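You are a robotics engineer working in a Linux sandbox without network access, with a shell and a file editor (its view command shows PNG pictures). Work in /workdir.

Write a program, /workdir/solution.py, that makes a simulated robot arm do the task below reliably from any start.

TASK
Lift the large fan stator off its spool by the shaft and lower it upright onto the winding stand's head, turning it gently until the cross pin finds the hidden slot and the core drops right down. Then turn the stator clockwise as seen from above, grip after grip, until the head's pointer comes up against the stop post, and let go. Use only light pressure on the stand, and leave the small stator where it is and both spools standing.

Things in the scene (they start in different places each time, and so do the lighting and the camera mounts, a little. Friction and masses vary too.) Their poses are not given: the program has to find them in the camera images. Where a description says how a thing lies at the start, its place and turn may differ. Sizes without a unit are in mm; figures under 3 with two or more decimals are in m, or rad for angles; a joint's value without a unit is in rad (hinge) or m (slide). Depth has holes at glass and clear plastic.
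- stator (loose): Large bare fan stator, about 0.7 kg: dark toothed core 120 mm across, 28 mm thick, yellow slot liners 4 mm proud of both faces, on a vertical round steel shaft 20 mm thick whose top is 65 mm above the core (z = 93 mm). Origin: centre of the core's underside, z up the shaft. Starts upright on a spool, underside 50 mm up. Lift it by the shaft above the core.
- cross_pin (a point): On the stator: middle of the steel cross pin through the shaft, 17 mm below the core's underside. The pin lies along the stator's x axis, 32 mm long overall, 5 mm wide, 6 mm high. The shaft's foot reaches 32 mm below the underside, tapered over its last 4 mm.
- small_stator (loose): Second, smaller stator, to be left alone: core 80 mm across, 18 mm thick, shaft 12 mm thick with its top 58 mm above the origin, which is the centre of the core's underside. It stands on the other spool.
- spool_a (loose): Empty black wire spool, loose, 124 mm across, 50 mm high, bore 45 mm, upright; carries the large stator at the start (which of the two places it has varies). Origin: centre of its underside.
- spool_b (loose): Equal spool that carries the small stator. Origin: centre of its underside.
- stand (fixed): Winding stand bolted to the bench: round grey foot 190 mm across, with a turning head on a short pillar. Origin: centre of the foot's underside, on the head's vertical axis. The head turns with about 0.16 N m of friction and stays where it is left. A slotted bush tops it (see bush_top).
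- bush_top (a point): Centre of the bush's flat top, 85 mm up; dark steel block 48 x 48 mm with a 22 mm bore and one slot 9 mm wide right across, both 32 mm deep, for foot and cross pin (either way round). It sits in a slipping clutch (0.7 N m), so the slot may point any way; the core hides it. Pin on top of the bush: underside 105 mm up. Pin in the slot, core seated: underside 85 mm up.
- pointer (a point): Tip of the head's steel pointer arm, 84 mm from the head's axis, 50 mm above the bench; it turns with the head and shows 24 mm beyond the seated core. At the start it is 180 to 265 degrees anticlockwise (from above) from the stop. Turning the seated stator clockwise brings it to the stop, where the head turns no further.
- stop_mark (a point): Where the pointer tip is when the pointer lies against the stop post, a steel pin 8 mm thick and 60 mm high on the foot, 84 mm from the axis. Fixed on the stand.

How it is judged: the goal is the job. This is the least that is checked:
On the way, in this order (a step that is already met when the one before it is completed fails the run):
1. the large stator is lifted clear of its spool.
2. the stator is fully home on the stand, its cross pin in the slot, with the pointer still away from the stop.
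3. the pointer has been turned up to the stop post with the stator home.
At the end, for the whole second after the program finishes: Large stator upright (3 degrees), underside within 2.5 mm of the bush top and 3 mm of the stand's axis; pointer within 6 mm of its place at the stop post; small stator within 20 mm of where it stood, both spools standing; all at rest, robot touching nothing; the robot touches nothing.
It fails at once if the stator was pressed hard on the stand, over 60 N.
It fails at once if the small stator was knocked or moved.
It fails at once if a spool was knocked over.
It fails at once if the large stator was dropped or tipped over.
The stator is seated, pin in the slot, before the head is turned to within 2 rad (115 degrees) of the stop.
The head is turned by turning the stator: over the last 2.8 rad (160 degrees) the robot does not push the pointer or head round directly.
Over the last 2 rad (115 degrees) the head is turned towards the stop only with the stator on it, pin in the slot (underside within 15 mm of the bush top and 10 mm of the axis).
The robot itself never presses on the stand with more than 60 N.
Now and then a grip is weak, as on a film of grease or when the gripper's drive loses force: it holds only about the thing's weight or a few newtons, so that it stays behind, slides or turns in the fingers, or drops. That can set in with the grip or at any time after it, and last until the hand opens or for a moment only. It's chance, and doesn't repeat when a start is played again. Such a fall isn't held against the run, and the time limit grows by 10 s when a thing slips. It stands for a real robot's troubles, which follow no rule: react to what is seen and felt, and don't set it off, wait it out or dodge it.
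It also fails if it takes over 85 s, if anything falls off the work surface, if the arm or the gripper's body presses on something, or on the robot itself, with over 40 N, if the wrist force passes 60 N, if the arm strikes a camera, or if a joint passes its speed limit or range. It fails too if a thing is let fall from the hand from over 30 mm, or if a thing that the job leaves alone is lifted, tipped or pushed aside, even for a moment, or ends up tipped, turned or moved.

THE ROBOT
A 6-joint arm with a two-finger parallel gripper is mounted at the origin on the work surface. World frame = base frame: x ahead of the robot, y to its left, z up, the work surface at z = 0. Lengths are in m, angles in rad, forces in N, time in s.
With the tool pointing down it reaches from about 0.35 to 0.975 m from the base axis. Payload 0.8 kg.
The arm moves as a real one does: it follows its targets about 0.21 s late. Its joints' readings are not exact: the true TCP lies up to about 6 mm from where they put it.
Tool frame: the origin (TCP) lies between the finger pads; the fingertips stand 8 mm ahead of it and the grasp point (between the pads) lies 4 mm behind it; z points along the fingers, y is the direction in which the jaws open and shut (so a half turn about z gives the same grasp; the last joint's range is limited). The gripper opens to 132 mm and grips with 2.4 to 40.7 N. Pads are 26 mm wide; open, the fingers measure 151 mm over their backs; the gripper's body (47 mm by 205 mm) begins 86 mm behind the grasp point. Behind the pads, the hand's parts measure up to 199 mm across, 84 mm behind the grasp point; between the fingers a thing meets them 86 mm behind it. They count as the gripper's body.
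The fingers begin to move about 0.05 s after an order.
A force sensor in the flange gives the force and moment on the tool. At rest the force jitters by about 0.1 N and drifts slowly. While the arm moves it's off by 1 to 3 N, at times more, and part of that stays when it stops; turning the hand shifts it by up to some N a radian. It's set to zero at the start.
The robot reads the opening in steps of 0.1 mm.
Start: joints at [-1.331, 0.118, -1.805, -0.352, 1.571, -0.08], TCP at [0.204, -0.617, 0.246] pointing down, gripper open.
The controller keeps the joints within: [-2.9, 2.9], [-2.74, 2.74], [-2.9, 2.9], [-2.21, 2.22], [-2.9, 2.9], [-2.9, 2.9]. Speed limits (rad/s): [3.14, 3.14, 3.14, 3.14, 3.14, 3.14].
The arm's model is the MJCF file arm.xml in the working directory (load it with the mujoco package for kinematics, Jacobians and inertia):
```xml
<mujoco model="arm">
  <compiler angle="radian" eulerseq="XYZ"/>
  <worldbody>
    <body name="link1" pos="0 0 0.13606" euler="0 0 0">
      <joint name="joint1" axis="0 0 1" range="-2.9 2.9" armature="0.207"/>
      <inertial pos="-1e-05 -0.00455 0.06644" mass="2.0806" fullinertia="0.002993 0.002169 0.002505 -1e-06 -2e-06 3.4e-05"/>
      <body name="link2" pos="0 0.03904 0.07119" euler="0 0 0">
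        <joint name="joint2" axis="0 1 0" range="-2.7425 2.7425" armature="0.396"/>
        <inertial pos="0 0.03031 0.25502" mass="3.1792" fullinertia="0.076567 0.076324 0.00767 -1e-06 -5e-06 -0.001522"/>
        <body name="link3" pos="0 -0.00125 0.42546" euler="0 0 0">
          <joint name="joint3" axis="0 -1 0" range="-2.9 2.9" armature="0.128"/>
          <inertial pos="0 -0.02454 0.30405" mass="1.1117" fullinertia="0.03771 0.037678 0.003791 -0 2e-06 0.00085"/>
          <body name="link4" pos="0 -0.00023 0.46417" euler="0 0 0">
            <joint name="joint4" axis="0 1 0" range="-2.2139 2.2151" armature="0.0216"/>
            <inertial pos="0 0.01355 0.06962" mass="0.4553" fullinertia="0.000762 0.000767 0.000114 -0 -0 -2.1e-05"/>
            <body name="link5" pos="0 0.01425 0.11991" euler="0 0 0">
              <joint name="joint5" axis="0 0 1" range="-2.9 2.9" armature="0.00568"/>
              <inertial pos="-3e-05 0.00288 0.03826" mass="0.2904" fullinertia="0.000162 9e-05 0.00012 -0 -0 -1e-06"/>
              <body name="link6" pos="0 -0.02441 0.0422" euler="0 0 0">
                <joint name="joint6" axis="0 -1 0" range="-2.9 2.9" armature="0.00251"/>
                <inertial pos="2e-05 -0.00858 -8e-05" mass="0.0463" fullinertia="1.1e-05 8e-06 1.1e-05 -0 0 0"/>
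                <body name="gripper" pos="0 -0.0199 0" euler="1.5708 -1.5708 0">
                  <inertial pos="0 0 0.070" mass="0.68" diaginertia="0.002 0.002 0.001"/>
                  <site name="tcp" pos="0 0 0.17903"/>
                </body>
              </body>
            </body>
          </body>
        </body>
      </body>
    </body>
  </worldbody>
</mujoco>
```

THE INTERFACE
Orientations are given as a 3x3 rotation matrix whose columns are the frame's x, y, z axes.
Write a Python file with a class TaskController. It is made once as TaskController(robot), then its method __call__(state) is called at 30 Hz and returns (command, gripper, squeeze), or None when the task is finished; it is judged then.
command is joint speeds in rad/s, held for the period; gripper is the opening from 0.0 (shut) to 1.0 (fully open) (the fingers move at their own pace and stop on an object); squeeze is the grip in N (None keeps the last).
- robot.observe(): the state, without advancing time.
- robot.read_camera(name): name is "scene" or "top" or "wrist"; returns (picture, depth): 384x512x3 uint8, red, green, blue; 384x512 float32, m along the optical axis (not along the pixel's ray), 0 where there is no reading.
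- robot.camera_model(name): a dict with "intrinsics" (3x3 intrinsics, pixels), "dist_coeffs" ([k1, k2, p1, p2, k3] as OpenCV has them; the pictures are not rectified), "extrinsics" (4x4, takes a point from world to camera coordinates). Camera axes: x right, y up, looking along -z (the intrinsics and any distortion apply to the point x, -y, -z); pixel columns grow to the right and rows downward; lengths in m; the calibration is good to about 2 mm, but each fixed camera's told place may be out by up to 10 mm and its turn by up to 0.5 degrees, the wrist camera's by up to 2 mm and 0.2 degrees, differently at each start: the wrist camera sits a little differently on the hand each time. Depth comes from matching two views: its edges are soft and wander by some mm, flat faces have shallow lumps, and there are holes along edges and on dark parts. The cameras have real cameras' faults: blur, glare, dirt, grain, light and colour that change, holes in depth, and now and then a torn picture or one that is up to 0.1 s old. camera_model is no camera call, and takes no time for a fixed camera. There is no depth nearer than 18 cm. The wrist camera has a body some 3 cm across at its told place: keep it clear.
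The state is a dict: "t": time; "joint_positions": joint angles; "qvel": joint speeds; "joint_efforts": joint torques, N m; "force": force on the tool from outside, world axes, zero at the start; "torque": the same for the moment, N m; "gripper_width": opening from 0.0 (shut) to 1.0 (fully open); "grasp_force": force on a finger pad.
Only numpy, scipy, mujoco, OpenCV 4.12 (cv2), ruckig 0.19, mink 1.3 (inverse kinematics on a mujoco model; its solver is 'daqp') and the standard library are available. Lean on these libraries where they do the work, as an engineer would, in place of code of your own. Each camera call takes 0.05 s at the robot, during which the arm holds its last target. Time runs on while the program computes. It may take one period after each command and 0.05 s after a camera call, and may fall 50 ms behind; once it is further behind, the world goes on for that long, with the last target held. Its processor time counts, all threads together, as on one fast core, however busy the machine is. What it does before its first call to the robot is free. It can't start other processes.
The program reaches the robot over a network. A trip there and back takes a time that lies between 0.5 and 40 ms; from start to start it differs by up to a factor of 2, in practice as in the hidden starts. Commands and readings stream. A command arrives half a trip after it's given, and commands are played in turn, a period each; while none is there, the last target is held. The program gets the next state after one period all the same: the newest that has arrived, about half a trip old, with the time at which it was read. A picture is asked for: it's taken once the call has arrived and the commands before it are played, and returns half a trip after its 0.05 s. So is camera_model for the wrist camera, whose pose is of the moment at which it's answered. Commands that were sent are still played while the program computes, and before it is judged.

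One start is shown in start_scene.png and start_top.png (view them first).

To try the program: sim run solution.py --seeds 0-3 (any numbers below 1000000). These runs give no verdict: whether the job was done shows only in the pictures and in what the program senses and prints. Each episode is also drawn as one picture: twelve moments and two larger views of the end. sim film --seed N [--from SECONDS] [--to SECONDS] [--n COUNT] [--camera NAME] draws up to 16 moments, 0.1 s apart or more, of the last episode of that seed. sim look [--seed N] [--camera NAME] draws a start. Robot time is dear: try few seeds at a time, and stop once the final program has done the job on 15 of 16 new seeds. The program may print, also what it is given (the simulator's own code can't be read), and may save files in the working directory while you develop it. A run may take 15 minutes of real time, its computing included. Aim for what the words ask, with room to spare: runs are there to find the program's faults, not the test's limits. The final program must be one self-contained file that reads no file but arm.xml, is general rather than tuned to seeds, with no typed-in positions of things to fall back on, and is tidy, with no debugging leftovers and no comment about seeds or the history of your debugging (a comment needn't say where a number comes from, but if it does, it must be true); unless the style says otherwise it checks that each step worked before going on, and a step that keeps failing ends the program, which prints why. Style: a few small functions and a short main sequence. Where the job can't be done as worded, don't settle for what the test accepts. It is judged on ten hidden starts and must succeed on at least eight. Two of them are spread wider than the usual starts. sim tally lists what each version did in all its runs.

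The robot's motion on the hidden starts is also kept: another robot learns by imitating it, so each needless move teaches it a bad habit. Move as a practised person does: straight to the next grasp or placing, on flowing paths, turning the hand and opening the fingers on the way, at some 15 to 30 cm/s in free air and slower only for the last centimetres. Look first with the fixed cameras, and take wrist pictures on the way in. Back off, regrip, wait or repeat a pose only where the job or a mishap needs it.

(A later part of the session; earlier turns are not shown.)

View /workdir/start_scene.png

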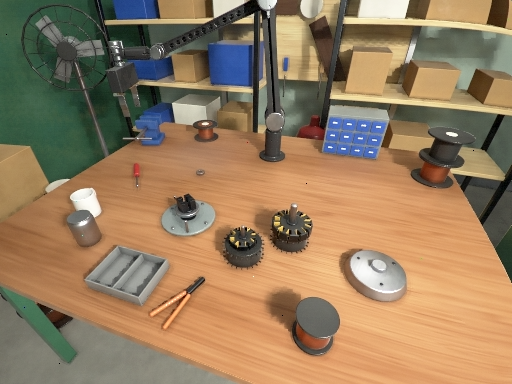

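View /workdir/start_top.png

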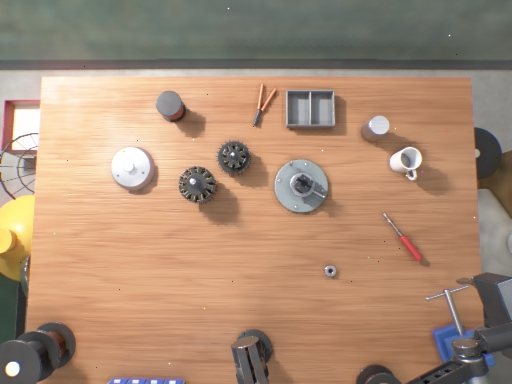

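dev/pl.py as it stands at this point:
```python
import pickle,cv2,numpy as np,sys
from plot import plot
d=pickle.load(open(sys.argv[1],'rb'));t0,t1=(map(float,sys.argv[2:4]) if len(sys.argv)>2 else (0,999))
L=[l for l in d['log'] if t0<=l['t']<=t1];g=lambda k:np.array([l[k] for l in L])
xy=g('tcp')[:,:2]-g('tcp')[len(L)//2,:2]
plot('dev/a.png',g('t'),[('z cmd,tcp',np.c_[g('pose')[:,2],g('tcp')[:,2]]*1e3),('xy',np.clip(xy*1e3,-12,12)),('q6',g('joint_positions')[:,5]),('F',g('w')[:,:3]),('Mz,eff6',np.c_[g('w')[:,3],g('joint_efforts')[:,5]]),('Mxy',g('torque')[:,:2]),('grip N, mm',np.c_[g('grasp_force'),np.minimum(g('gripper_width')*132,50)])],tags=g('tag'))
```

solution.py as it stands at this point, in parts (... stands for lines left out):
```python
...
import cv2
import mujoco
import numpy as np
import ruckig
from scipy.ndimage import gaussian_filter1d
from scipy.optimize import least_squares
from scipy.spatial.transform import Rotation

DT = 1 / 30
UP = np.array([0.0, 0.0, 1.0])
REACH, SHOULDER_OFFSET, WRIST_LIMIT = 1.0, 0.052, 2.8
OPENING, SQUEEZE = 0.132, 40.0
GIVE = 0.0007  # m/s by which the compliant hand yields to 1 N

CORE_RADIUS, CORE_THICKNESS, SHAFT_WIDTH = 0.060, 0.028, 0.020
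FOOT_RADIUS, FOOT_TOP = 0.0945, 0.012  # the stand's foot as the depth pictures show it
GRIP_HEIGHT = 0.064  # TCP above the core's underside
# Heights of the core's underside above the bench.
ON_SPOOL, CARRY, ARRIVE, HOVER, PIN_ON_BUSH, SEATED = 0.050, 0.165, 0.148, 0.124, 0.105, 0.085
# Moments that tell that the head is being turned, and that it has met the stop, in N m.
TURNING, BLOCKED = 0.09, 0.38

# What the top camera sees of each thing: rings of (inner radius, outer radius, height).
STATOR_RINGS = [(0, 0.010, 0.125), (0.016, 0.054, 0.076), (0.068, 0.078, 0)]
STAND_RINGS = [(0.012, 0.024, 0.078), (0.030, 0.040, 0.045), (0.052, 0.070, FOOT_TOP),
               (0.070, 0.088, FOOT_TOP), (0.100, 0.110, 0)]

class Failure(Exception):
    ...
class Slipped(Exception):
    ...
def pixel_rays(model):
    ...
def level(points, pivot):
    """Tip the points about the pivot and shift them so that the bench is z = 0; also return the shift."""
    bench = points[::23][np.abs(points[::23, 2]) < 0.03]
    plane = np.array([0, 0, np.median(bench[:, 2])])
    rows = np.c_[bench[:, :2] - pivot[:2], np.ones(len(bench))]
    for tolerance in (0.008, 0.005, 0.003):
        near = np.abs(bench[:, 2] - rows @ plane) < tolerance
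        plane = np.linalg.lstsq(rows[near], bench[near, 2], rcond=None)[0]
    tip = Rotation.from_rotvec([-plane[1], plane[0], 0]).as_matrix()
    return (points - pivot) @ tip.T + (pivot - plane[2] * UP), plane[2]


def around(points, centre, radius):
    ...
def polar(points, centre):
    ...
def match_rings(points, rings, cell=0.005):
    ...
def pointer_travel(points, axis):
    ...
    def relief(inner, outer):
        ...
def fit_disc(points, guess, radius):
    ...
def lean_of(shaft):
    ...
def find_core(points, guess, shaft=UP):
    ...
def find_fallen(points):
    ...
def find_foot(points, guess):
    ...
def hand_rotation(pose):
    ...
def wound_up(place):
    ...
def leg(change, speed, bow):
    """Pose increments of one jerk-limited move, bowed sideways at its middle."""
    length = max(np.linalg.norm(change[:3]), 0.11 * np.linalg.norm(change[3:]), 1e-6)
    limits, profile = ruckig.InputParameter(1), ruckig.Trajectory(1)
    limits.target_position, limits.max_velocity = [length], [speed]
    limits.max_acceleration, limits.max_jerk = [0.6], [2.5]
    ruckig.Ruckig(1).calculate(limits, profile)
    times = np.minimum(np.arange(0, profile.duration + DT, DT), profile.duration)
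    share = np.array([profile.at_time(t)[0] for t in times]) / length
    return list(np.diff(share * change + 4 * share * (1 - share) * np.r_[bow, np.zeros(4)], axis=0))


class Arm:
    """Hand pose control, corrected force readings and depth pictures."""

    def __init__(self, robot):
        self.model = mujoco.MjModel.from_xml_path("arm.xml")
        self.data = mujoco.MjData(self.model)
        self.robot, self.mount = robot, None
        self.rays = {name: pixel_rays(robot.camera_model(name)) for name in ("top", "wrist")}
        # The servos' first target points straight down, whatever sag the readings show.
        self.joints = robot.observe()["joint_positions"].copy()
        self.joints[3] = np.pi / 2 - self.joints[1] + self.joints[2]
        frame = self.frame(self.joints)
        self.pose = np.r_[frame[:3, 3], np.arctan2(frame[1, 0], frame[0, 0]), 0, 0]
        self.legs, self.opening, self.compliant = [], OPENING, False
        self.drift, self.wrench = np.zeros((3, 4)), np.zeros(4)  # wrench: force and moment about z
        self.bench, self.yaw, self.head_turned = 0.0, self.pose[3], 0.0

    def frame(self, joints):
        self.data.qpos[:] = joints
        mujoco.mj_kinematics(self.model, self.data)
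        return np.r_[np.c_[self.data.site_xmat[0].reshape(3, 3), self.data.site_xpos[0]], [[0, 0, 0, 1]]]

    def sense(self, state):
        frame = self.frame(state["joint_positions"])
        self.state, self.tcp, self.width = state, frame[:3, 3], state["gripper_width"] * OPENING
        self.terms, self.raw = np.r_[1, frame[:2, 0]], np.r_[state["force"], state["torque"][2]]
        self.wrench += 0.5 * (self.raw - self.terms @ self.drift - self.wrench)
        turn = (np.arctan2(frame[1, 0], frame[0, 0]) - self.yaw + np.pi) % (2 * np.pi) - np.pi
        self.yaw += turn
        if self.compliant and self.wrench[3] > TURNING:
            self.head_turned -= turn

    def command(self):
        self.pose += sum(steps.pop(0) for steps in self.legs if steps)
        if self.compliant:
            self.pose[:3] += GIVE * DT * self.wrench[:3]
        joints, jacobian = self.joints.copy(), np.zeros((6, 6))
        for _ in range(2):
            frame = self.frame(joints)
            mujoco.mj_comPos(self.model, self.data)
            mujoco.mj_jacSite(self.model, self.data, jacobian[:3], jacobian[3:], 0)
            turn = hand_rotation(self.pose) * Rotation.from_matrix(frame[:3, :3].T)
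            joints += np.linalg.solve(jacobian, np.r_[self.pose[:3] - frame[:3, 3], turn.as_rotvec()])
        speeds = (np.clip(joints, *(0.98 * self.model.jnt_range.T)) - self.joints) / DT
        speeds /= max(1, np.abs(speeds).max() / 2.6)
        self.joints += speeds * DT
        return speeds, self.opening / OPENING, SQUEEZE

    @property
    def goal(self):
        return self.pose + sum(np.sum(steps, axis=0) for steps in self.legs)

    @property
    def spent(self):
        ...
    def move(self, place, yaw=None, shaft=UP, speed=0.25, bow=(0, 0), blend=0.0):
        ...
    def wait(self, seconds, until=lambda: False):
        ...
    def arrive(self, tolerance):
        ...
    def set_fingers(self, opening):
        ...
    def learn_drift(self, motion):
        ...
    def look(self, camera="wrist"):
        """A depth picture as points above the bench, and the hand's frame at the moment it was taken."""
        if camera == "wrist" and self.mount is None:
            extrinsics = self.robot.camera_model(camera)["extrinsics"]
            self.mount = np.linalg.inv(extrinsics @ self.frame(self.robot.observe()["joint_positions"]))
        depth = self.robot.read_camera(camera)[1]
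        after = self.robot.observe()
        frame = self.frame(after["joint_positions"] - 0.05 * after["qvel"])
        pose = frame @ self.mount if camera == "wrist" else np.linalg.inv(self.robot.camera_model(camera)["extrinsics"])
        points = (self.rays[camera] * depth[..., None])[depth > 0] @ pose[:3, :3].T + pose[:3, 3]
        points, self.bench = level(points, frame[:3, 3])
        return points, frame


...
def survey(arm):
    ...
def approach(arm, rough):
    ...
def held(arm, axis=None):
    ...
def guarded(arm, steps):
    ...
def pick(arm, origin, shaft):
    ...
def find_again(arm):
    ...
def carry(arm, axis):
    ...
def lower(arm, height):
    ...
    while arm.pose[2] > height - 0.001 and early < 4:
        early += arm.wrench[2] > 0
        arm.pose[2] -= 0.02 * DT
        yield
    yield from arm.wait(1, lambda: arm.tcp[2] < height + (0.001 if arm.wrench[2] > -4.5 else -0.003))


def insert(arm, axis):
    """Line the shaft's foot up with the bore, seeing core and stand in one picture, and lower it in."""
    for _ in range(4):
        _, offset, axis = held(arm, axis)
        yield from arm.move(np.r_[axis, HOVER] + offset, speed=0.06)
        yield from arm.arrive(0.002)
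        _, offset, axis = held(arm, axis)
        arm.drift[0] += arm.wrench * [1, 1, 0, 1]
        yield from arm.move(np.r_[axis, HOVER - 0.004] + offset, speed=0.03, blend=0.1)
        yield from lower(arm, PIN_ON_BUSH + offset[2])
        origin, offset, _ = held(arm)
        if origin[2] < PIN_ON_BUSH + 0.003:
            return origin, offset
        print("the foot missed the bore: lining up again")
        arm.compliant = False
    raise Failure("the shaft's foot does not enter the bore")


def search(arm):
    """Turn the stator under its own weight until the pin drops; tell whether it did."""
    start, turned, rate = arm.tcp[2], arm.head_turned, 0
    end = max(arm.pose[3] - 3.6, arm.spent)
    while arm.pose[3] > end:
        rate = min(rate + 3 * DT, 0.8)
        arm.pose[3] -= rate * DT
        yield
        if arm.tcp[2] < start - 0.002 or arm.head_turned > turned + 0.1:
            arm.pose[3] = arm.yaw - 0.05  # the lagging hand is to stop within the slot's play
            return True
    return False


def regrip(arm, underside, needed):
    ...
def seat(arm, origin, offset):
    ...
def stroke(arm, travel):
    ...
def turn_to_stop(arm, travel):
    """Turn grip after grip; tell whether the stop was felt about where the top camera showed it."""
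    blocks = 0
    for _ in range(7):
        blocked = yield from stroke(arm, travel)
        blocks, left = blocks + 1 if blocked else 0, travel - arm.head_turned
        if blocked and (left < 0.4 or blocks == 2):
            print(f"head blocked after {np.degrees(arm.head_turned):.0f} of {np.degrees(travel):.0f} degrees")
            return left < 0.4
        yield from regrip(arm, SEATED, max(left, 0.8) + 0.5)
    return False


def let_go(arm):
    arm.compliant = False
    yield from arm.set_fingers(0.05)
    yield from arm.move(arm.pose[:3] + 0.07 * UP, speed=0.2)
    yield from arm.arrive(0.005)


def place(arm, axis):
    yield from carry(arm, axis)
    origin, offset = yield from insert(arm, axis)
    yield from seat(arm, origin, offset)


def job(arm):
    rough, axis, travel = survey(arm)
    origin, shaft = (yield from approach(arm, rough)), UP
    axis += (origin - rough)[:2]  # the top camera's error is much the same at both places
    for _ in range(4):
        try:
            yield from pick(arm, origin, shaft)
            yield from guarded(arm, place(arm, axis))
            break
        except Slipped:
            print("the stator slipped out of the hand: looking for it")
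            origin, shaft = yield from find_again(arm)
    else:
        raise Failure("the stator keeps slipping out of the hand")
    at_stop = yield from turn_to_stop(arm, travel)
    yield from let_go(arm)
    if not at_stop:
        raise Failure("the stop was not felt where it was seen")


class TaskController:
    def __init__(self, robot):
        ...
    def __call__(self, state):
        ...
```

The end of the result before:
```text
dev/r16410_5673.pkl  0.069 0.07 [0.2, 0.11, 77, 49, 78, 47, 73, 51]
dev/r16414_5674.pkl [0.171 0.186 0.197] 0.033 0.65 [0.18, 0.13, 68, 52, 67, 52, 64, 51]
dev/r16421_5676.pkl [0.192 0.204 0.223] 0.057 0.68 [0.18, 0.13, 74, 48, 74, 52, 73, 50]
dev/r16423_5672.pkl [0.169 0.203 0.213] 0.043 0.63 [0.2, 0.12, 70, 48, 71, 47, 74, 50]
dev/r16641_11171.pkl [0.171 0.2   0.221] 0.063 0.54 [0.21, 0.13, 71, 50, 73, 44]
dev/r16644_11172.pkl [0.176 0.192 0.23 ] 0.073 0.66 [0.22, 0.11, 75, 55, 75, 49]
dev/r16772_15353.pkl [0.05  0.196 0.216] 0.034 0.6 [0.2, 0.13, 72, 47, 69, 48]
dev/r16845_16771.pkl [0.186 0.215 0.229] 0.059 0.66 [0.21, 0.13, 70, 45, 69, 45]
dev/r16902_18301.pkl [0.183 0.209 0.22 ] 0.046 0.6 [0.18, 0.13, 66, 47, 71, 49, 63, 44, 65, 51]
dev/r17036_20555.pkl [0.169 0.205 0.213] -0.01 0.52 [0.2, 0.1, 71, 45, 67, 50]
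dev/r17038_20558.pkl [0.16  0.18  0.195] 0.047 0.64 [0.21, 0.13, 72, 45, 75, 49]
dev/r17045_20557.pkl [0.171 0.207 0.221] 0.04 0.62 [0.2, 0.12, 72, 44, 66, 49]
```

```bash
cd /workdir; python - <<'E'
s=open('solution.py').read()
def rep(a,b):
    global s
    assert s.count(a)==1,a;s=s.replace(a,b)
def sub(a,b,new):
    global s
    i=s.index(a);j=s.index(b,i);s=s[:i]+new+s[j:]
rep('0.09, 0.38','0.12, 0.38')
rep('points[::23, 2]) < 0.03]','points[::23, 2]) < 0.04]')
sub('def pick','def carry','''def lift(arm, grip, shaft):
    """Ease the stator up and set it upright; if it slides in the fingers, put it back and say so."""
    # The elbow lags as it takes the load, which would drag the spool inwards: lead it outwards.
    outwards = 0.007 * grip[:2] / np.linalg.norm(grip[:2])
    yield from arm.move(grip + 0.024 * UP, shaft=shaft, speed=0.04, bow=outwards, blend=0.3)
    top = max(CARRY + GRIP_HEIGHT + arm.bench, grip[2] + 0.04)
    yield from arm.move(np.r_[grip[:2], top], speed=0.2, blend=0.35)
    slid = np.linalg.norm(held(arm)[1] - arm.bench * UP) - GRIP_HEIGHT
    if slid < 0.009 and arm.state["grasp_force"] > 0.5 * SQUEEZE:
        return True
    yield from arm.move(grip + max(slid, 0) * shaft, shaft=shaft, speed=0.12)
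    yield from arm.arrive(0.003)
    return False


def pick(arm, origin, shaft):
    """Come down along the shaft, grip it and lift."""
    grip, arm.opening = origin + GRIP_HEIGHT * shaft + arm.bench * UP, 0.08
    for _ in range(3):
        yield from arm.move(grip, shaft=shaft, speed=0.12)
        yield from arm.arrive(0.003)
        if (yield from arm.set_fingers(0)) and (yield from guarded(arm, lift(arm, grip, shaft))):
            return
        if arm.width < SHAFT_WIDTH / 2:
            raise Slipped
        print("the grip is weak: gripping again")
        yield from arm.set_fingers(0.05)
    raise Failure("the fingers do not get a firm grip on the shaft")


def watch_fallen(arm):
    """Hold the wrist camera over the place of the fall, higher if need be, until the stator lies still."""
    over = arm.tcp[:2] - hand_rotation(arm.pose).apply(arm.mount[:3, 3])[:2]
    for height in (0.28, 0.45):
        yield from arm.move(np.r_[over, height])
        last = None
        for _ in range(6):
            yield from arm.wait(0.3)
            found = find_fallen(arm.look()[0])
            if found and last and np.linalg.norm(found[0] - last[0]) < 0.003:
                return found
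            last = found
    raise Failure("the fallen stator is out of sight, or its shaft does not point upwards")


def find_again(arm):
    """Find the stator after it has slipped and line the hand up with its shaft."""
    arm.legs, arm.compliant, arm.opening = [], False, OPENING
    origin, shaft = yield from watch_fallen(arm)
    yaw = wound_up(origin)
    if shaft[2] < 0.98:  # keep the hand's long side level
        yaw -= 0.3 + (yaw - 0.3 - np.arctan2(shaft[1], shaft[0])) % np.pi
    yield from arm.move(origin + 0.135 * shaft + arm.bench * UP, yaw, shaft)
    yield from arm.arrive(0.004)
    closer = find_core(arm.look()[0], origin, shaft)
    return origin if closer is None else closer, shaft


''')
sub('def carry','def lower','')
sub('def place','def job','''def place(arm, axis):
    """Carry the stator over to the stand and bring it home."""
    yield from arm.move(np.r_[axis, ARRIVE + GRIP_HEIGHT + arm.bench], wound_up(axis))
    yield from arm.arrive(0.012)
    origin, offset = yield from insert(arm, axis)
    yield from seat(arm, origin, offset)


''')
rep('''    for _ in range(7):
        blocked''','''    for _ in range(8):
        blocked''')
rep('''        arm.drift[0] += arm.wrench * [1, 1, 0, 1]
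''','''        arm.drift[0] += arm.wrench * [1, 1, 0, 1]  # zero all but the stator's weight
''')
rep('''        pose = frame @ self.mount if camera == "wrist" else np.linalg.inv(self.robot.camera_model(camera)["extrinsics"])
''','''        if camera == "wrist":
            pose = frame @ self.mount
        else:
            pose = np.linalg.inv(self.robot.camera_model(camera)["extrinsics"])
''')
open('solution.py','w').write(s)
E
cat >> dev/fault.py <<'E'
_TC3=TaskController
class TaskController(_TC3):
    k=0
    def __call__(s,st):
        global FOOT_ERR
        if s.weak:
            s.k+=1
            if s.k==BRIEF:s.weak=None
        if s.cnt.get('lower',0)>3:FOOT_ERR=np.zeros(2)
        return super().__call__(st)
BRIEF=-1
E
f(){ (cat solution.py dev/wrap.py dev/fault.py; echo "$3") > dev/run$1.py; sim run dev/run$1.py --seeds $2; }
f A 14 "FAULTS=[('lift',6,2.4)];BRIEF=17;FOOT_ERR=np.array([.0,.008])"
f B 15 "FAULTS=[('place',24,2.4)]"
```

```text
seed 14: ran (25.21 s, 0.15 s of it while the program computed)
  peaks (forces smoothed over 0.04 s; joint_speed as a share of its limit): {'wrist_N': 10.04, 'joint_speed': 0.32}
  printed:
    weak lift 2.4 6.375 [0.7028 0.0061 0.1173]
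     held 7.5 [0.6994 0.0158 0.1095] [ 0.0017 -0.0016  0.0756] None 0.0028
     held 9.7 [ 0.5129 -0.3053  0.1416] [ 0.001  -0.0017  0.0748] [ 0.504  -0.2978] 0.002
     held 10.9 [ 0.5045 -0.2967  0.1246] [ 0.0011 -0.0017  0.0749] [ 0.5048 -0.2985] 0.002
     held 12.9 [ 0.5088 -0.3033  0.1185] [ 0.0016 -0.0051  0.0734] None 0.0022
    the foot missed the bore: lining up again
     held 12.9 [ 0.5089 -0.3032  0.1185] [ 0.0014 -0.0052  0.0735] [ 0.5049 -0.3066] 0.0022
     held 14.5 [ 0.5014 -0.3099  0.1177] [ 0.0012 -0.0013  0.075 ] [ 0.5049 -0.3063] 0.0022
     held 16.5 [ 0.5105 -0.311   0.1183] [ 0.001  -0.0033  0.074 ] None 0.0024
    the foot missed the bore: lining up again
     held 16.5 [ 0.5105 -0.3106  0.1183] [ 0.0009 -0.0036  0.074 ] [ 0.505  -0.3063] 0.0023
     held 18.1 [ 0.5049 -0.3093  0.1198] [-0.0007  0.001   0.0754] [ 0.5048 -0.3062] 0.0021
     held 20.1 [ 0.5092 -0.3108  0.1175] [-0.0005 -0.0014  0.0743] None 0.0022
    the foot missed the bore: lining up again
     held 20.1 [ 0.5093 -0.3106  0.1175] [-0.0006 -0.0016  0.0744] [ 0.5048 -0.3062] 0.0023
     held 21.7 [ 0.5057 -0.3054  0.1202] [-0.0017  0.0016  0.0754] [ 0.5049 -0.3064] 0.002
     held 23.7 [ 0.5082 -0.3108  0.1172] [-0.0004 -0.0007  0.0743] None 0.0022
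    the foot missed the bore: lining up again
    giving up: the shaft's foot does not enter the bore
    dev/r17229_24058.pkl
seed 14 drawn, picture: /workdir/pics/film_21_14.png
1 run
seed 15: ran (36.79 s, 0.81 s of it while the program computed)
  peaks (forces smoothed over 0.04 s; joint_speed as a share of its limit): {'wrist_N': 10.33, 'joint_speed': 0.81}
  printed:
     held 6.8 [ 0.6236 -0.0168  0.1194] [0.     0.0017 0.0723] None 0.0075
    weak place 2.4 7.7 [ 0.5905 -0.0605  0.2329]
    the stator slipped out of the hand: looking for it
     held 16.2 [ 0.5216 -0.0757  0.1134] [-0.0098  0.0091  0.0706] None 0.0073
     held 18.3 [ 0.4702 -0.2131  0.1501] [0.0023 0.0016 0.0702] [ 0.4847 -0.214 ] 0.0058
     held 19.5 [ 0.4861 -0.2133  0.1254] [0.0016 0.0001 0.0705] [ 0.4853 -0.2128] 0.0059
     held 20.8 [ 0.4855 -0.2125  0.1052] [ 0.0017 -0.0002  0.0701] None 0.0056
     held 24.9 [ 0.4822 -0.2104  0.0849] [-0.0002 -0.0011  0.0703] None 0.0056
    head blocked after 230 of 234 degrees
    CHECK core-axis [0.0008 0.0013] 0.08478317430271509 pointer -46.0 post -50.0
    done
    dev/r17303_25656.pkl
seed 15 drawn, picture: /workdir/pics/film_22_15.png
1 run
```

```bash
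cd /workdir; python dev/pl.py dev/r17229_24058.pkl 9 25
```

View /workdir/dev/a.png

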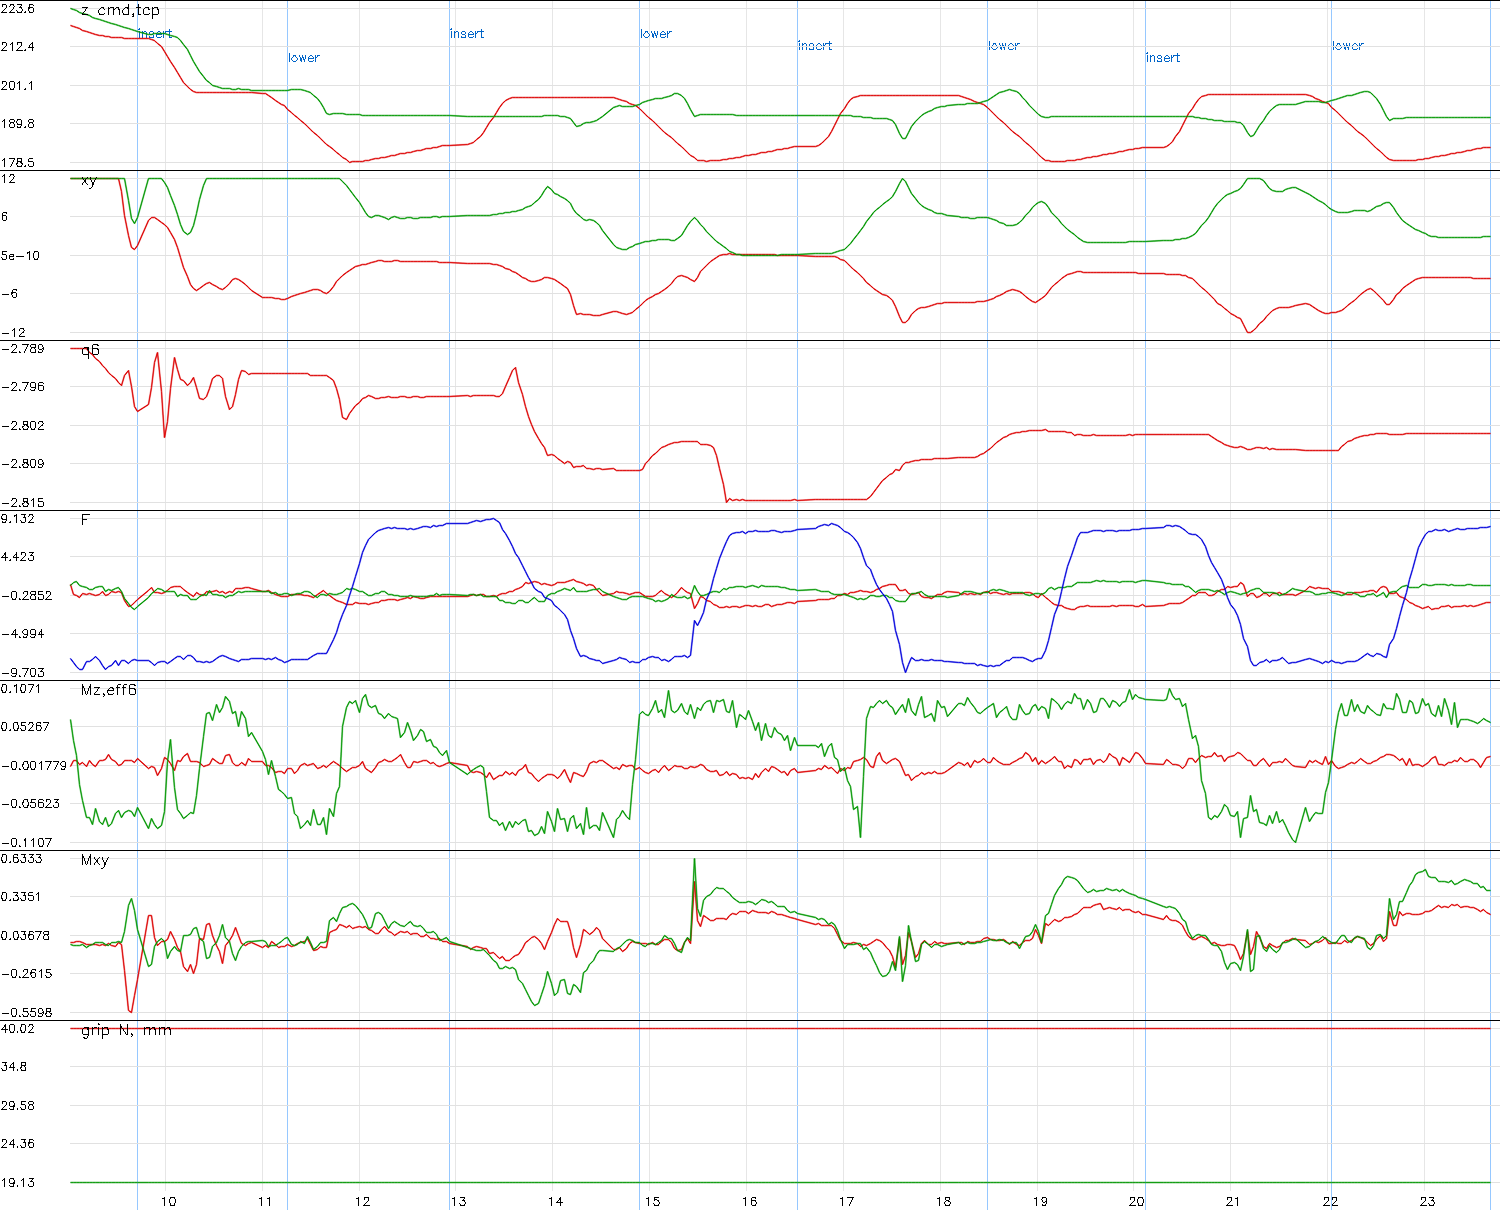

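```bash
cd /workdir; python - <<'E'
s=open('solution.py').read()
def sub(a,b,new):
    global s
    i=s.index(a);j=s.index(b,i);s=s[:i]+new+s[j:]
sub('def insert','def search','''def insert(arm, axis):
    """Carry the stator over the bore, seeing core and stand in one picture, and lower its foot in."""
    for _ in range(4):
        yield from arm.move(np.r_[axis, ARRIVE + GRIP_HEIGHT + arm.bench], wound_up(axis))
        yield from arm.arrive(0.012)
        _, offset, axis = held(arm, axis)
        yield from arm.move(np.r_[axis, HOVER] + offset, speed=0.06)
        yield from arm.arrive(0.002)
        _, offset, axis = held(arm, axis)
        arm.drift[0] += arm.wrench * [1, 1, 0, 1]  # zero all but the stator's weight
        yield from arm.move(np.r_[axis, HOVER - 0.004] + offset, speed=0.03, blend=0.1)
        yield from lower(arm, PIN_ON_BUSH + offset[2])
        origin, offset, _ = held(arm)
        if origin[2] < PIN_ON_BUSH + 0.003:
            return origin, offset
        print("the foot missed the bore: lining up again")
        arm.compliant = False  # the joints stick when they reverse, so the new descent needs a run-up
        yield from arm.move(np.r_[arm.pose[:2], CARRY + offset[2]], speed=0.1)
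    raise Failure("the shaft's foot does not enter the bore")


''')
sub('def place','def job','')
s=s.replace('''            yield from guarded(arm, place(arm, axis))
''','''            origin, offset = yield from guarded(arm, insert(arm, axis))
            yield from guarded(arm, seat(arm, origin, offset))
''')
open('solution.py','w').write(s)
E
f(){ (cat solution.py dev/wrap.py dev/fault.py; echo "$3") > dev/run$1.py; sim run dev/run$1.py --seeds $2; }
f A 14 "FAULTS=[('lift',6,2.4)];BRIEF=21;FOOT_ERR=np.array([.0,.008])"; python dev/pl.py $(ls -t dev/r*.pkl|head -1) 5 24
```

View /workdir/dev/a.png

```text
seed 14: ran (38.72 s, 0.25 s of it while the program computed)
  peaks (forces smoothed over 0.04 s; joint_speed as a share of its limit): {'wrist_N': 13.37, 'joint_speed': 0.74}
  printed:
    weak lift 2.4 6.475 [0.7027 0.0061 0.1173]
     held 7.6 [0.7016 0.0077 0.1039] [-0.0001 -0.0007  0.0821] None 0.0027
    the grip is weak: gripping again
     held 11.6 [0.703  0.0065 0.1169] [-0.0025  0.0002  0.0675] None 0.0026
     held 13.8 [ 0.5178 -0.3074  0.1493] [-0.003   0.0019  0.0668] [ 0.5039 -0.2978] 0.002
     held 14.9 [ 0.503  -0.2997  0.1252] [-0.002   0.0023  0.067 ] [ 0.5049 -0.2989] 0.0022
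     held 16.9 [ 0.5095 -0.3026  0.1188] [-0.0012  0.0001  0.0652] None 0.0022
    the foot missed the bore: lining up again
     held 18.6 [ 0.5097 -0.3036  0.1564] [-0.0042  0.0048  0.0674] [ 0.5049 -0.3062] 0.002
     held 19.5 [ 0.5044 -0.3052  0.1253] [-0.0035  0.0039  0.0675] [ 0.5049 -0.3064] 0.002
     held 21.1 [ 0.5056 -0.3062  0.1055] [-0.003   0.0024  0.0671] None 0.0022
     held 25.8 [ 0.5007 -0.3055  0.0856] [0.0024 0.0016 0.0679] None 0.0022
    head blocked after 243 of 234 degrees
    CHECK core-axis [-0.0001  0.0009] 0.08578713943647444 pointer -129.0 post 21.0
    done
    dev/r17435_27113.pkl
seed 14 drawn, picture: /workdir/pics/film_23_14.png
1 run
```

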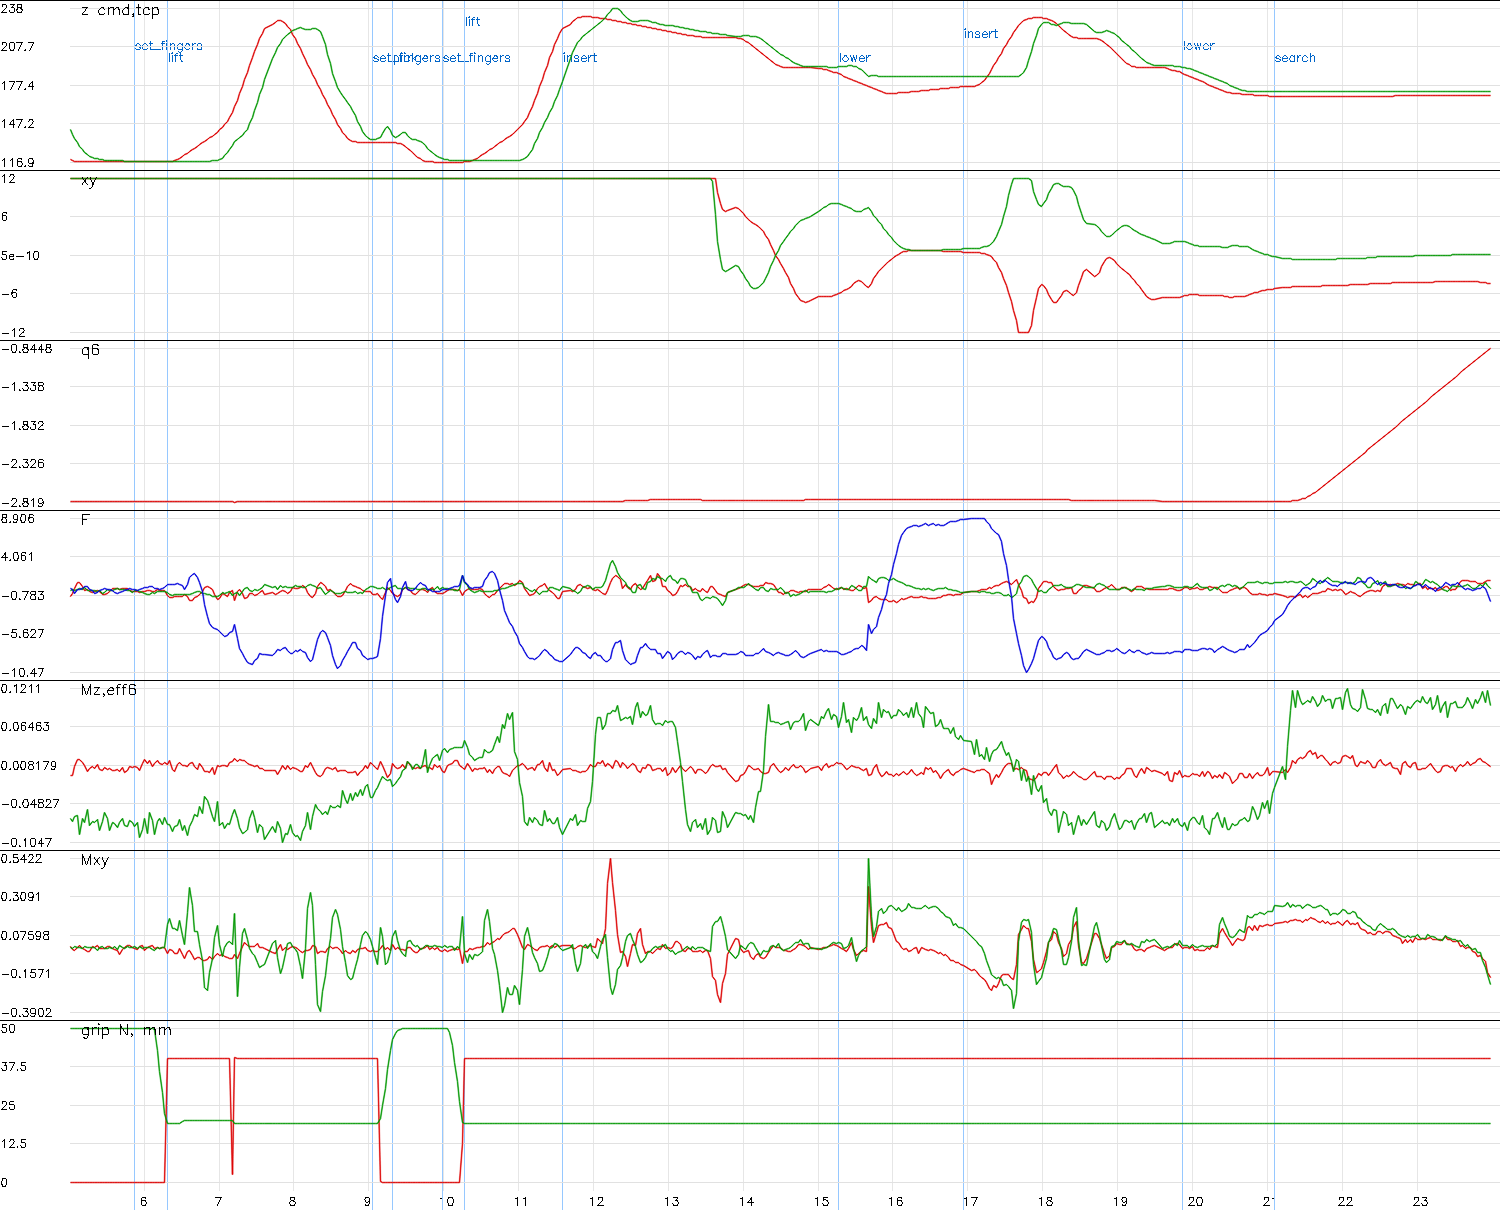

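```bash
cd /workdir; python - <<'E'
s=open('solution.py').read()
def rep(a,b):
    global s
    assert s.count(a)==1,a;s=s.replace(a,b)
rep('grip + max(slid, 0) * shaft','grip + (slid - 0.002) * shaft')
rep('''"""Ease the stator up and set it upright; if it slides in the fingers, put it back and say so."""''','''"""Ease the stator up and set it upright; tell whether the grip holds, and if not, put it back."""''')
rep('''REACH, SHOULDER_OFFSET, WRIST_LIMIT = 1.0, 0.052, 2.8''','''REACH, WRIST_LIMIT = 1.0, 2.8
SHOULDER_OFFSET = 0.052  # the arm's plane passes the base axis at this distance''')
rep('CORE_RADIUS, CORE_THICKNESS, SHAFT_WIDTH = 0.060','CORE_RADIUS, CORE_THICKNESS, SHAFT_WIDTH = 0.060')
rep('''        self.bench, self.yaw, self.head_turned = 0.0, self.pose[3], 0.0
''','''        self.bench = 0.0  # height of the bench in the arm's own coordinates
        self.yaw, self.head_turned = self.pose[3], 0.0  # measured yaw; how far it has turned the head
''')
rep('''    def command(self):
''','''    def command(self):
        """Advance the target pose by one period and return the order that follows it."""
''')
rep('''    @property
    def goal(self):
''','''    @property
    def goal(self):
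        """The pose at which the moves under way will end."""
''')
rep('''        blocks, left = blocks + 1 if blocked else 0, travel - arm.head_turned
''','''        blocks = blocks + 1 if blocked else 0
        left = travel - arm.head_turned
''')
open('solution.py','w').write(s)
E
sed -n 175,520p solution.py; awk 'length>115' solution.py; sim run solution.py --seeds 100-107
```

```text

def wound_up(place):
    """The yaw at this place that leaves the wrist the most clockwise travel."""
    return np.arctan2(place[1], place[0]) - np.arcsin(SHOULDER_OFFSET / np.hypot(*place[:2])) + WRIST_LIMIT


def leg(change, speed, bow):
    """Pose increments of one jerk-limited move, bowed sideways at its middle."""
    length = max(np.linalg.norm(change[:3]), 0.11 * np.linalg.norm(change[3:]), 1e-6)
    limits, profile = ruckig.InputParameter(1), ruckig.Trajectory(1)
    limits.target_position, limits.max_velocity = [length], [speed]
    limits.max_acceleration, limits.max_jerk = [0.6], [2.5]
    ruckig.Ruckig(1).calculate(limits, profile)
    times = np.minimum(np.arange(0, profile.duration + DT, DT), profile.duration)
    share = np.array([profile.at_time(t)[0] for t in times]) / length
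    return list(np.diff(share * change + 4 * share * (1 - share) * np.r_[bow, np.zeros(4)], axis=0))


class Arm:
    """Hand pose control, corrected force readings and depth pictures."""

    def __init__(self, robot):
        self.model = mujoco.MjModel.from_xml_path("arm.xml")
        self.data = mujoco.MjData(self.model)
        self.robot, self.mount = robot, None
        self.rays = {name: pixel_rays(robot.camera_model(name)) for name in ("top", "wrist")}
        # The servos' first target points straight down, whatever sag the readings show.
        self.joints = robot.observe()["joint_positions"].copy()
        self.joints[3] = np.pi / 2 - self.joints[1] + self.joints[2]
        frame = self.frame(self.joints)
        self.pose = np.r_[frame[:3, 3], np.arctan2(frame[1, 0], frame[0, 0]), 0, 0]
        self.legs, self.opening, self.compliant = [], OPENING, False
        self.drift, self.wrench = np.zeros((3, 4)), np.zeros(4)  # wrench: force and moment about z
        self.bench = 0.0  # height of the bench in the arm's own coordinates
        self.yaw, self.head_turned = self.pose[3], 0.0  # measured yaw; how far it has turned the head

    def frame(self, joints):
        self.data.qpos[:] = joints
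        mujoco.mj_kinematics(self.model, self.data)
        return np.r_[np.c_[self.data.site_xmat[0].reshape(3, 3), self.data.site_xpos[0]], [[0, 0, 0, 1]]]

    def sense(self, state):
        frame = self.frame(state["joint_positions"])
        self.state, self.tcp, self.width = state, frame[:3, 3], state["gripper_width"] * OPENING
        self.terms, self.raw = np.r_[1, frame[:2, 0]], np.r_[state["force"], state["torque"][2]]
        self.wrench += 0.5 * (self.raw - self.terms @ self.drift - self.wrench)
        turn = (np.arctan2(frame[1, 0], frame[0, 0]) - self.yaw + np.pi) % (2 * np.pi) - np.pi
        self.yaw += turn
        if self.compliant and self.wrench[3] > TURNING:
            self.head_turned -= turn

    def command(self):
        """Advance the target pose by one period and return the order that follows it."""
        self.pose += sum(steps.pop(0) for steps in self.legs if steps)
        if self.compliant:
            self.pose[:3] += GIVE * DT * self.wrench[:3]
        joints, jacobian = self.joints.copy(), np.zeros((6, 6))
        for _ in range(2):
            frame = self.frame(joints)
            mujoco.mj_comPos(self.model, self.data)
            mujoco.mj_jacSite(self.model, self.data, jacobian[:3], jacobian[3:], 0)
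            turn = hand_rotation(self.pose) * Rotation.from_matrix(frame[:3, :3].T)
            joints += np.linalg.solve(jacobian, np.r_[self.pose[:3] - frame[:3, 3], turn.as_rotvec()])
        speeds = (np.clip(joints, *(0.98 * self.model.jnt_range.T)) - self.joints) / DT
        speeds /= max(1, np.abs(speeds).max() / 2.6)
        self.joints += speeds * DT
        return speeds, self.opening / OPENING, SQUEEZE

    @property
    def goal(self):
        """The pose at which the moves under way will end."""
        return self.pose + sum(np.sum(steps, axis=0) for steps in self.legs)

    @property
    def spent(self):
        """The yaw at which the wrist has no clockwise travel left."""
        return wound_up(self.pose) - 2 * WRIST_LIMIT

    def move(self, place, yaw=None, shaft=UP, speed=0.25, bow=(0, 0), blend=0.0):
        """Start a move; return `blend` seconds before its end, so that the next one overlaps it."""
        goal = np.r_[place, self.goal[3] if yaw is None else yaw, lean_of(shaft).as_rotvec()[:2]]
        steps = leg(goal - self.goal, speed, bow)
        self.legs.append(steps)
        while len(steps) * DT > blend:
            yield

    def wait(self, seconds, until=lambda: False):
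        for _ in range(round(seconds / DT)):
            if until():
                return True
            yield
        return False

    def arrive(self, tolerance):
        yield from self.wait(0.8, lambda: np.linalg.norm(self.tcp - self.goal[:3]) < tolerance)

    def set_fingers(self, opening):
        """Open to the given width, or with 0 close on the shaft; tell whether that came about."""
        self.opening = opening
        if opening:
            return (yield from self.wait(1, lambda: self.width > opening - 0.004))
        yield from self.wait(1, lambda: self.state["grasp_force"] > 0.8 * SQUEEZE)
        return abs(self.width - SHAFT_WIDTH) < 0.004 and self.state["grasp_force"] > 0.5 * SQUEEZE

    def learn_drift(self, motion):
        """The sensor's offset is a sinusoid of the hand's yaw: fit it during an empty-handed move."""
        rows = []
        for _ in motion:
            rows.append(np.r_[self.terms, self.raw])
            yield
        self.drift = np.linalg.lstsq(np.array(rows)[:, :3], np.array(rows)[:, 3:], rcond=None)[0]

    def look(self, camera="wrist"):
        """A depth picture as points above the bench, and the hand's frame at the moment it was taken."""
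        if camera == "wrist" and self.mount is None:
            extrinsics = self.robot.camera_model(camera)["extrinsics"]
            self.mount = np.linalg.inv(extrinsics @ self.frame(self.robot.observe()["joint_positions"]))
        depth = self.robot.read_camera(camera)[1]
        after = self.robot.observe()
        frame = self.frame(after["joint_positions"] - 0.05 * after["qvel"])
        if camera == "wrist":
            pose = frame @ self.mount
        else:
            pose = np.linalg.inv(self.robot.camera_model(camera)["extrinsics"])
        points = (self.rays[camera] * depth[..., None])[depth > 0] @ pose[:3, :3].T + pose[:3, 3]
        points, self.bench = level(points, frame[:3, 3])
        return points, frame


# ---------------------------------------------------------------- the job

def survey(arm):
    """Rough stator origin, stand axis and pointer travel from the top camera."""
    for _ in range(4):
        points = around(arm.look("top")[0], (0, 0), REACH)
        points = points[points[:, 0] > 0]
        stator, axis = match_rings(points, STATOR_RINGS), match_rings(points, STAND_RINGS)
        if stator is not None and axis is not None:
            return np.r_[stator, ON_SPOOL], axis, pointer_travel(points, axis)
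    raise Failure("the top camera does not show the large stator and the stand")


def approach(arm, rough):
    """Swing over to the stator, winding the wrist up, and measure it on the way down."""
    middle = (arm.pose[:2] + rough[:2]) / 2
    bow = middle * max(0, 0.45 / np.linalg.norm(middle) - 1)
    yield from arm.learn_drift(arm.move(rough + 0.185 * UP, wound_up(rough), speed=0.28, bow=bow, blend=0.45))
    yield from arm.move(rough + 0.125 * UP, speed=0.12, blend=0.3)
    for _ in range(4):
        origin = find_core(arm.look()[0], rough)
        if origin is not None:
            return origin
        yield
    raise Failure("the wrist camera does not show the stator on its spool")


def held(arm, axis=None):
    """The held stator's origin, the TCP's offset from it and, given a guess, the stand's axis."""
    for _ in range(4):
        points, hand = arm.look()
        tcp, shaft = hand[:3, 3], -hand[:3, 2]
        origin = find_core(points, tcp - GRIP_HEIGHT * shaft - arm.bench * UP, shaft)
        found = None if axis is None else find_foot(points, axis)
        if origin is not None and (axis is None or found is not None):
            return origin, tcp - origin, found
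    if origin is None:
        raise Slipped
    raise Failure("the wrist camera does not show the stand's foot")


def guarded(arm, steps):
    """Pass the steps on for as long as the shaft is between the fingers."""
    while arm.width > SHAFT_WIDTH / 2:
        try:
            yield next(steps)
        except StopIteration as end:
            return end.value
    raise Slipped


def lift(arm, grip, shaft):
    """Ease the stator up and set it upright; tell whether the grip holds, and if not, put it back."""
    # The elbow lags as it takes the load, which would drag the spool inwards: lead it outwards.
    outwards = 0.007 * grip[:2] / np.linalg.norm(grip[:2])
    yield from arm.move(grip + 0.024 * UP, shaft=shaft, speed=0.04, bow=outwards, blend=0.3)
    top = max(CARRY + GRIP_HEIGHT + arm.bench, grip[2] + 0.04)
    yield from arm.move(np.r_[grip[:2], top], speed=0.2, blend=0.35)
    slid = np.linalg.norm(held(arm)[1] - arm.bench * UP) - GRIP_HEIGHT
    if slid < 0.009 and arm.state["grasp_force"] > 0.5 * SQUEEZE:
        return True
    yield from arm.move(grip + (slid - 0.002) * shaft, shaft=shaft, speed=0.12)
    yield from arm.arrive(0.003)
    return False


def pick(arm, origin, shaft):
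    """Come down along the shaft, grip it and lift."""
    grip, arm.opening = origin + GRIP_HEIGHT * shaft + arm.bench * UP, 0.08
    for _ in range(3):
        yield from arm.move(grip, shaft=shaft, speed=0.12)
        yield from arm.arrive(0.003)
        if (yield from arm.set_fingers(0)) and (yield from guarded(arm, lift(arm, grip, shaft))):
            return
        if arm.width < SHAFT_WIDTH / 2:
            raise Slipped
        print("the grip is weak: gripping again")
        yield from arm.set_fingers(0.05)
    raise Failure("the fingers do not get a firm grip on the shaft")


def watch_fallen(arm):
    """Hold the wrist camera over the place of the fall, higher if need be, until the stator lies still."""
    over = arm.tcp[:2] - hand_rotation(arm.pose).apply(arm.mount[:3, 3])[:2]
    for height in (0.28, 0.45):
        yield from arm.move(np.r_[over, height])
        last = None
        for _ in range(6):
            yield from arm.wait(0.3)
            found = find_fallen(arm.look()[0])
            if found and last and np.linalg.norm(found[0] - last[0]) < 0.003:
                return found
            last = found
    raise Failure("the fallen stator is out of sight, or its shaft does not point upwards")


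def find_again(arm):
    """Find the stator after it has slipped and line the hand up with its shaft."""
    arm.legs, arm.compliant, arm.opening = [], False, OPENING
    origin, shaft = yield from watch_fallen(arm)
    yaw = wound_up(origin)
    if shaft[2] < 0.98:  # keep the hand's long side level
        yaw -= 0.3 + (yaw - 0.3 - np.arctan2(shaft[1], shaft[0])) % np.pi
    yield from arm.move(origin + 0.135 * shaft + arm.bench * UP, yaw, shaft)
    yield from arm.arrive(0.004)
    closer = find_core(arm.look()[0], origin, shaft)
    return origin if closer is None else closer, shaft


def lower(arm, height):
    """Sink compliantly to the TCP height at which the stand should take the stator's weight."""
    arm.compliant, early = True, 0
    while arm.pose[2] > height - 0.001 and early < 4:
        early += arm.wrench[2] > 0
        arm.pose[2] -= 0.02 * DT
        yield
    yield from arm.wait(1, lambda: arm.tcp[2] < height + (0.001 if arm.wrench[2] > -4.5 else -0.003))


def insert(arm, axis):
    """Carry the stator over the bore, seeing core and stand in one picture, and lower its foot in."""
    for _ in range(4):
        yield from arm.move(np.r_[axis, ARRIVE + GRIP_HEIGHT + arm.bench], wound_up(axis))
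        yield from arm.arrive(0.012)
        _, offset, axis = held(arm, axis)
        yield from arm.move(np.r_[axis, HOVER] + offset, speed=0.06)
        yield from arm.arrive(0.002)
        _, offset, axis = held(arm, axis)
        arm.drift[0] += arm.wrench * [1, 1, 0, 1]  # zero all but the stator's weight
        yield from arm.move(np.r_[axis, HOVER - 0.004] + offset, speed=0.03, blend=0.1)
        yield from lower(arm, PIN_ON_BUSH + offset[2])
        origin, offset, _ = held(arm)
        if origin[2] < PIN_ON_BUSH + 0.003:
            return origin, offset
        print("the foot missed the bore: lining up again")
        arm.compliant = False  # the joints stick when they reverse, so the new descent needs a run-up
        yield from arm.move(np.r_[arm.pose[:2], CARRY + offset[2]], speed=0.1)
    raise Failure("the shaft's foot does not enter the bore")


def search(arm):
    """Turn the stator under its own weight until the pin drops; tell whether it did."""
    start, turned, rate = arm.tcp[2], arm.head_turned, 0
    end = max(arm.pose[3] - 3.6, arm.spent)
    while arm.pose[3] > end:
        rate = min(rate + 3 * DT, 0.8)
        arm.pose[3] -= rate * DT
        yield
        if arm.tcp[2] < start - 0.002 or arm.head_turned > turned + 0.1:
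            arm.pose[3] = arm.yaw - 0.05  # the lagging hand is to stop within the slot's play
            return True
    return False


def regrip(arm, underside, needed):
    """Let go, wind the wrist back until it has the needed travel, and grip the shaft again."""
    arm.compliant, grip = False, np.r_[arm.tcp[:2], underside + GRIP_HEIGHT + arm.bench]
    yield from arm.set_fingers(0.036)
    yaw = np.clip(arm.spent + needed, arm.pose[3], wound_up(grip))
    yield from arm.move(grip, yaw)
    yield from arm.wait(0.6, lambda: abs(arm.yaw - yaw) < 0.03)
    yield from arm.set_fingers(0)
    arm.compliant = True


def seat(arm, origin, offset):
    """Find the slot and follow the stator down, until the camera shows it home."""
    for attempt in range(5):
        if origin[2] < SEATED + 0.0015:
            return
        on_bush = origin[2] > PIN_ON_BUSH - 0.0025
        if on_bush and attempt:
            print("no slot found: gripping again")
            yield from regrip(arm, origin[2], 3.6)
            offset = held(arm)[1]
        if not on_bush or (yield from search(arm)):
            yield from lower(arm, SEATED + offset[2])
        origin, offset, _ = held(arm)
    raise Failure("the stator does not go home on the stand")


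def stroke(arm, travel):
    """Turn clockwise until the head is blocked (True), the wrist is spent or the shaft slips."""
    spent, rate, last_bite = arm.spent, 0, arm.yaw
    overrun = max(travel, arm.head_turned + 0.8) + 0.4
    while arm.wrench[3] < BLOCKED:
        if arm.wrench[3] > TURNING:
            last_bite = arm.yaw
        if last_bite - arm.yaw > 0.45 or arm.head_turned > overrun:
            print("the shaft turns in the fingers: gripping again")
            return False
        if arm.yaw < spent + 0.04:
            return False
        ahead = min(travel - arm.head_turned - (arm.yaw - arm.pose[3]) - 0.2, arm.pose[3] - spent)
        rate = min(rate + 3 * DT, 1.4, 0.25 + np.sqrt(4 * max(ahead, 0)))
        arm.pose[3] = max(arm.pose[3] - rate * DT, spent)
        yield
    arm.pose[3] = arm.yaw + 0.03  # take the twist off before the fingers open
    yield from arm.wait(0.4, lambda: arm.wrench[3] < BLOCKED)
    return True


def turn_to_stop(arm, travel):
    """Turn grip after grip; tell whether the stop was felt about where the top camera showed it."""
    blocks = 0
    for _ in range(8):
        blocked = yield from stroke(arm, travel)
        blocks = blocks + 1 if blocked else 0
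        left = travel - arm.head_turned
        if blocked and (left < 0.4 or blocks == 2):
            print(f"head blocked after {np.degrees(arm.head_turned):.0f} of {np.degrees(travel):.0f} degrees")
            return left < 0.4
        yield from regrip(arm, SEATED, max(left, 0.8) + 0.5)
    return False


def let_go(arm):
seed 100: ran (24.11 s, 0.45 s of it while the program computed)
  peaks (forces smoothed over 0.04 s; joint_speed as a share of its limit): {'wrist_N': 14.91, 'joint_speed': 0.62}
  printed:
    head blocked after 264 of 258 degrees
    done
seed 101: ran (20.81 s, 0.45 s of it while the program computed)
  peaks (forces smoothed over 0.04 s; joint_speed as a share of its limit): {'wrist_N': 11.02, 'joint_speed': 0.45}
  printed:
    head blocked after 208 of 207 degrees
    done
seed 102: ran (24.17 s, 0.41 s of it while the program computed)
  peaks (forces smoothed over 0.04 s; joint_speed as a share of its limit): {'wrist_N': 7.67, 'joint_speed': 0.62}
  printed:
    head blocked after 240 of 243 degrees
    done
seed 103: ran (28.87 s, 0.38 s of it while the program computed)
  peaks (forces smoothed over 0.04 s; joint_speed as a share of its limit): {'wrist_N': 7.74, 'joint_speed': 0.72}
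  printed:
    head blocked after 253 of 260 degrees
    done
seed 104: ran (23.11 s, 0.18 s of it while the program computed)
  peaks (forces smoothed over 0.04 s; joint_speed as a share of its limit): {'wrist_N': 10.17, 'joint_speed': 0.45}
  printed:
    head blocked after 216 of 211 degrees
    done
seed 105: ran (21.21 s, 0.32 s of it while the program computed)
  peaks (forces smoothed over 0.04 s; joint_speed as a share of its limit): {'wrist_N': 9.61, 'joint_speed': 0.45}
  printed:
    head blocked after 217 of 216 degrees
    done
seed 106: ran (28.2 s, 0.17 s of it while the program computed)
  peaks (forces smoothed over 0.04 s; joint_speed as a share of its limit): {'wrist_N': 9.9, 'joint_speed': 0.73}
  printed:
    head blocked after 262 of 257 degrees
    done
seed 107: ran (22.58 s, 0.18 s of it while the program computed)
  peaks (forces smoothed over 0.04 s; joint_speed as a share of its limit): {'wrist_N': 11.93, 'joint_speed': 0.45}
  printed:
    head blocked after 225 of 224 degrees
    done
seed 100 drawn, picture: /workdir/pics/film_31_100.png
seed 101 drawn, picture: /workdir/pics/film_31_101.png
seed 102 drawn, picture: /workdir/pics/film_31_102.png
seed 103 drawn, picture: /workdir/pics/film_31_103.png
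seed 104 drawn, picture: /workdir/pics/film_31_104.png
seed 105 drawn, picture: /workdir/pics/film_31_105.png
seed 106 drawn, picture: /workdir/pics/film_31_106.png
seed 107 drawn, picture: /workdir/pics/film_31_107.png
8 run
```

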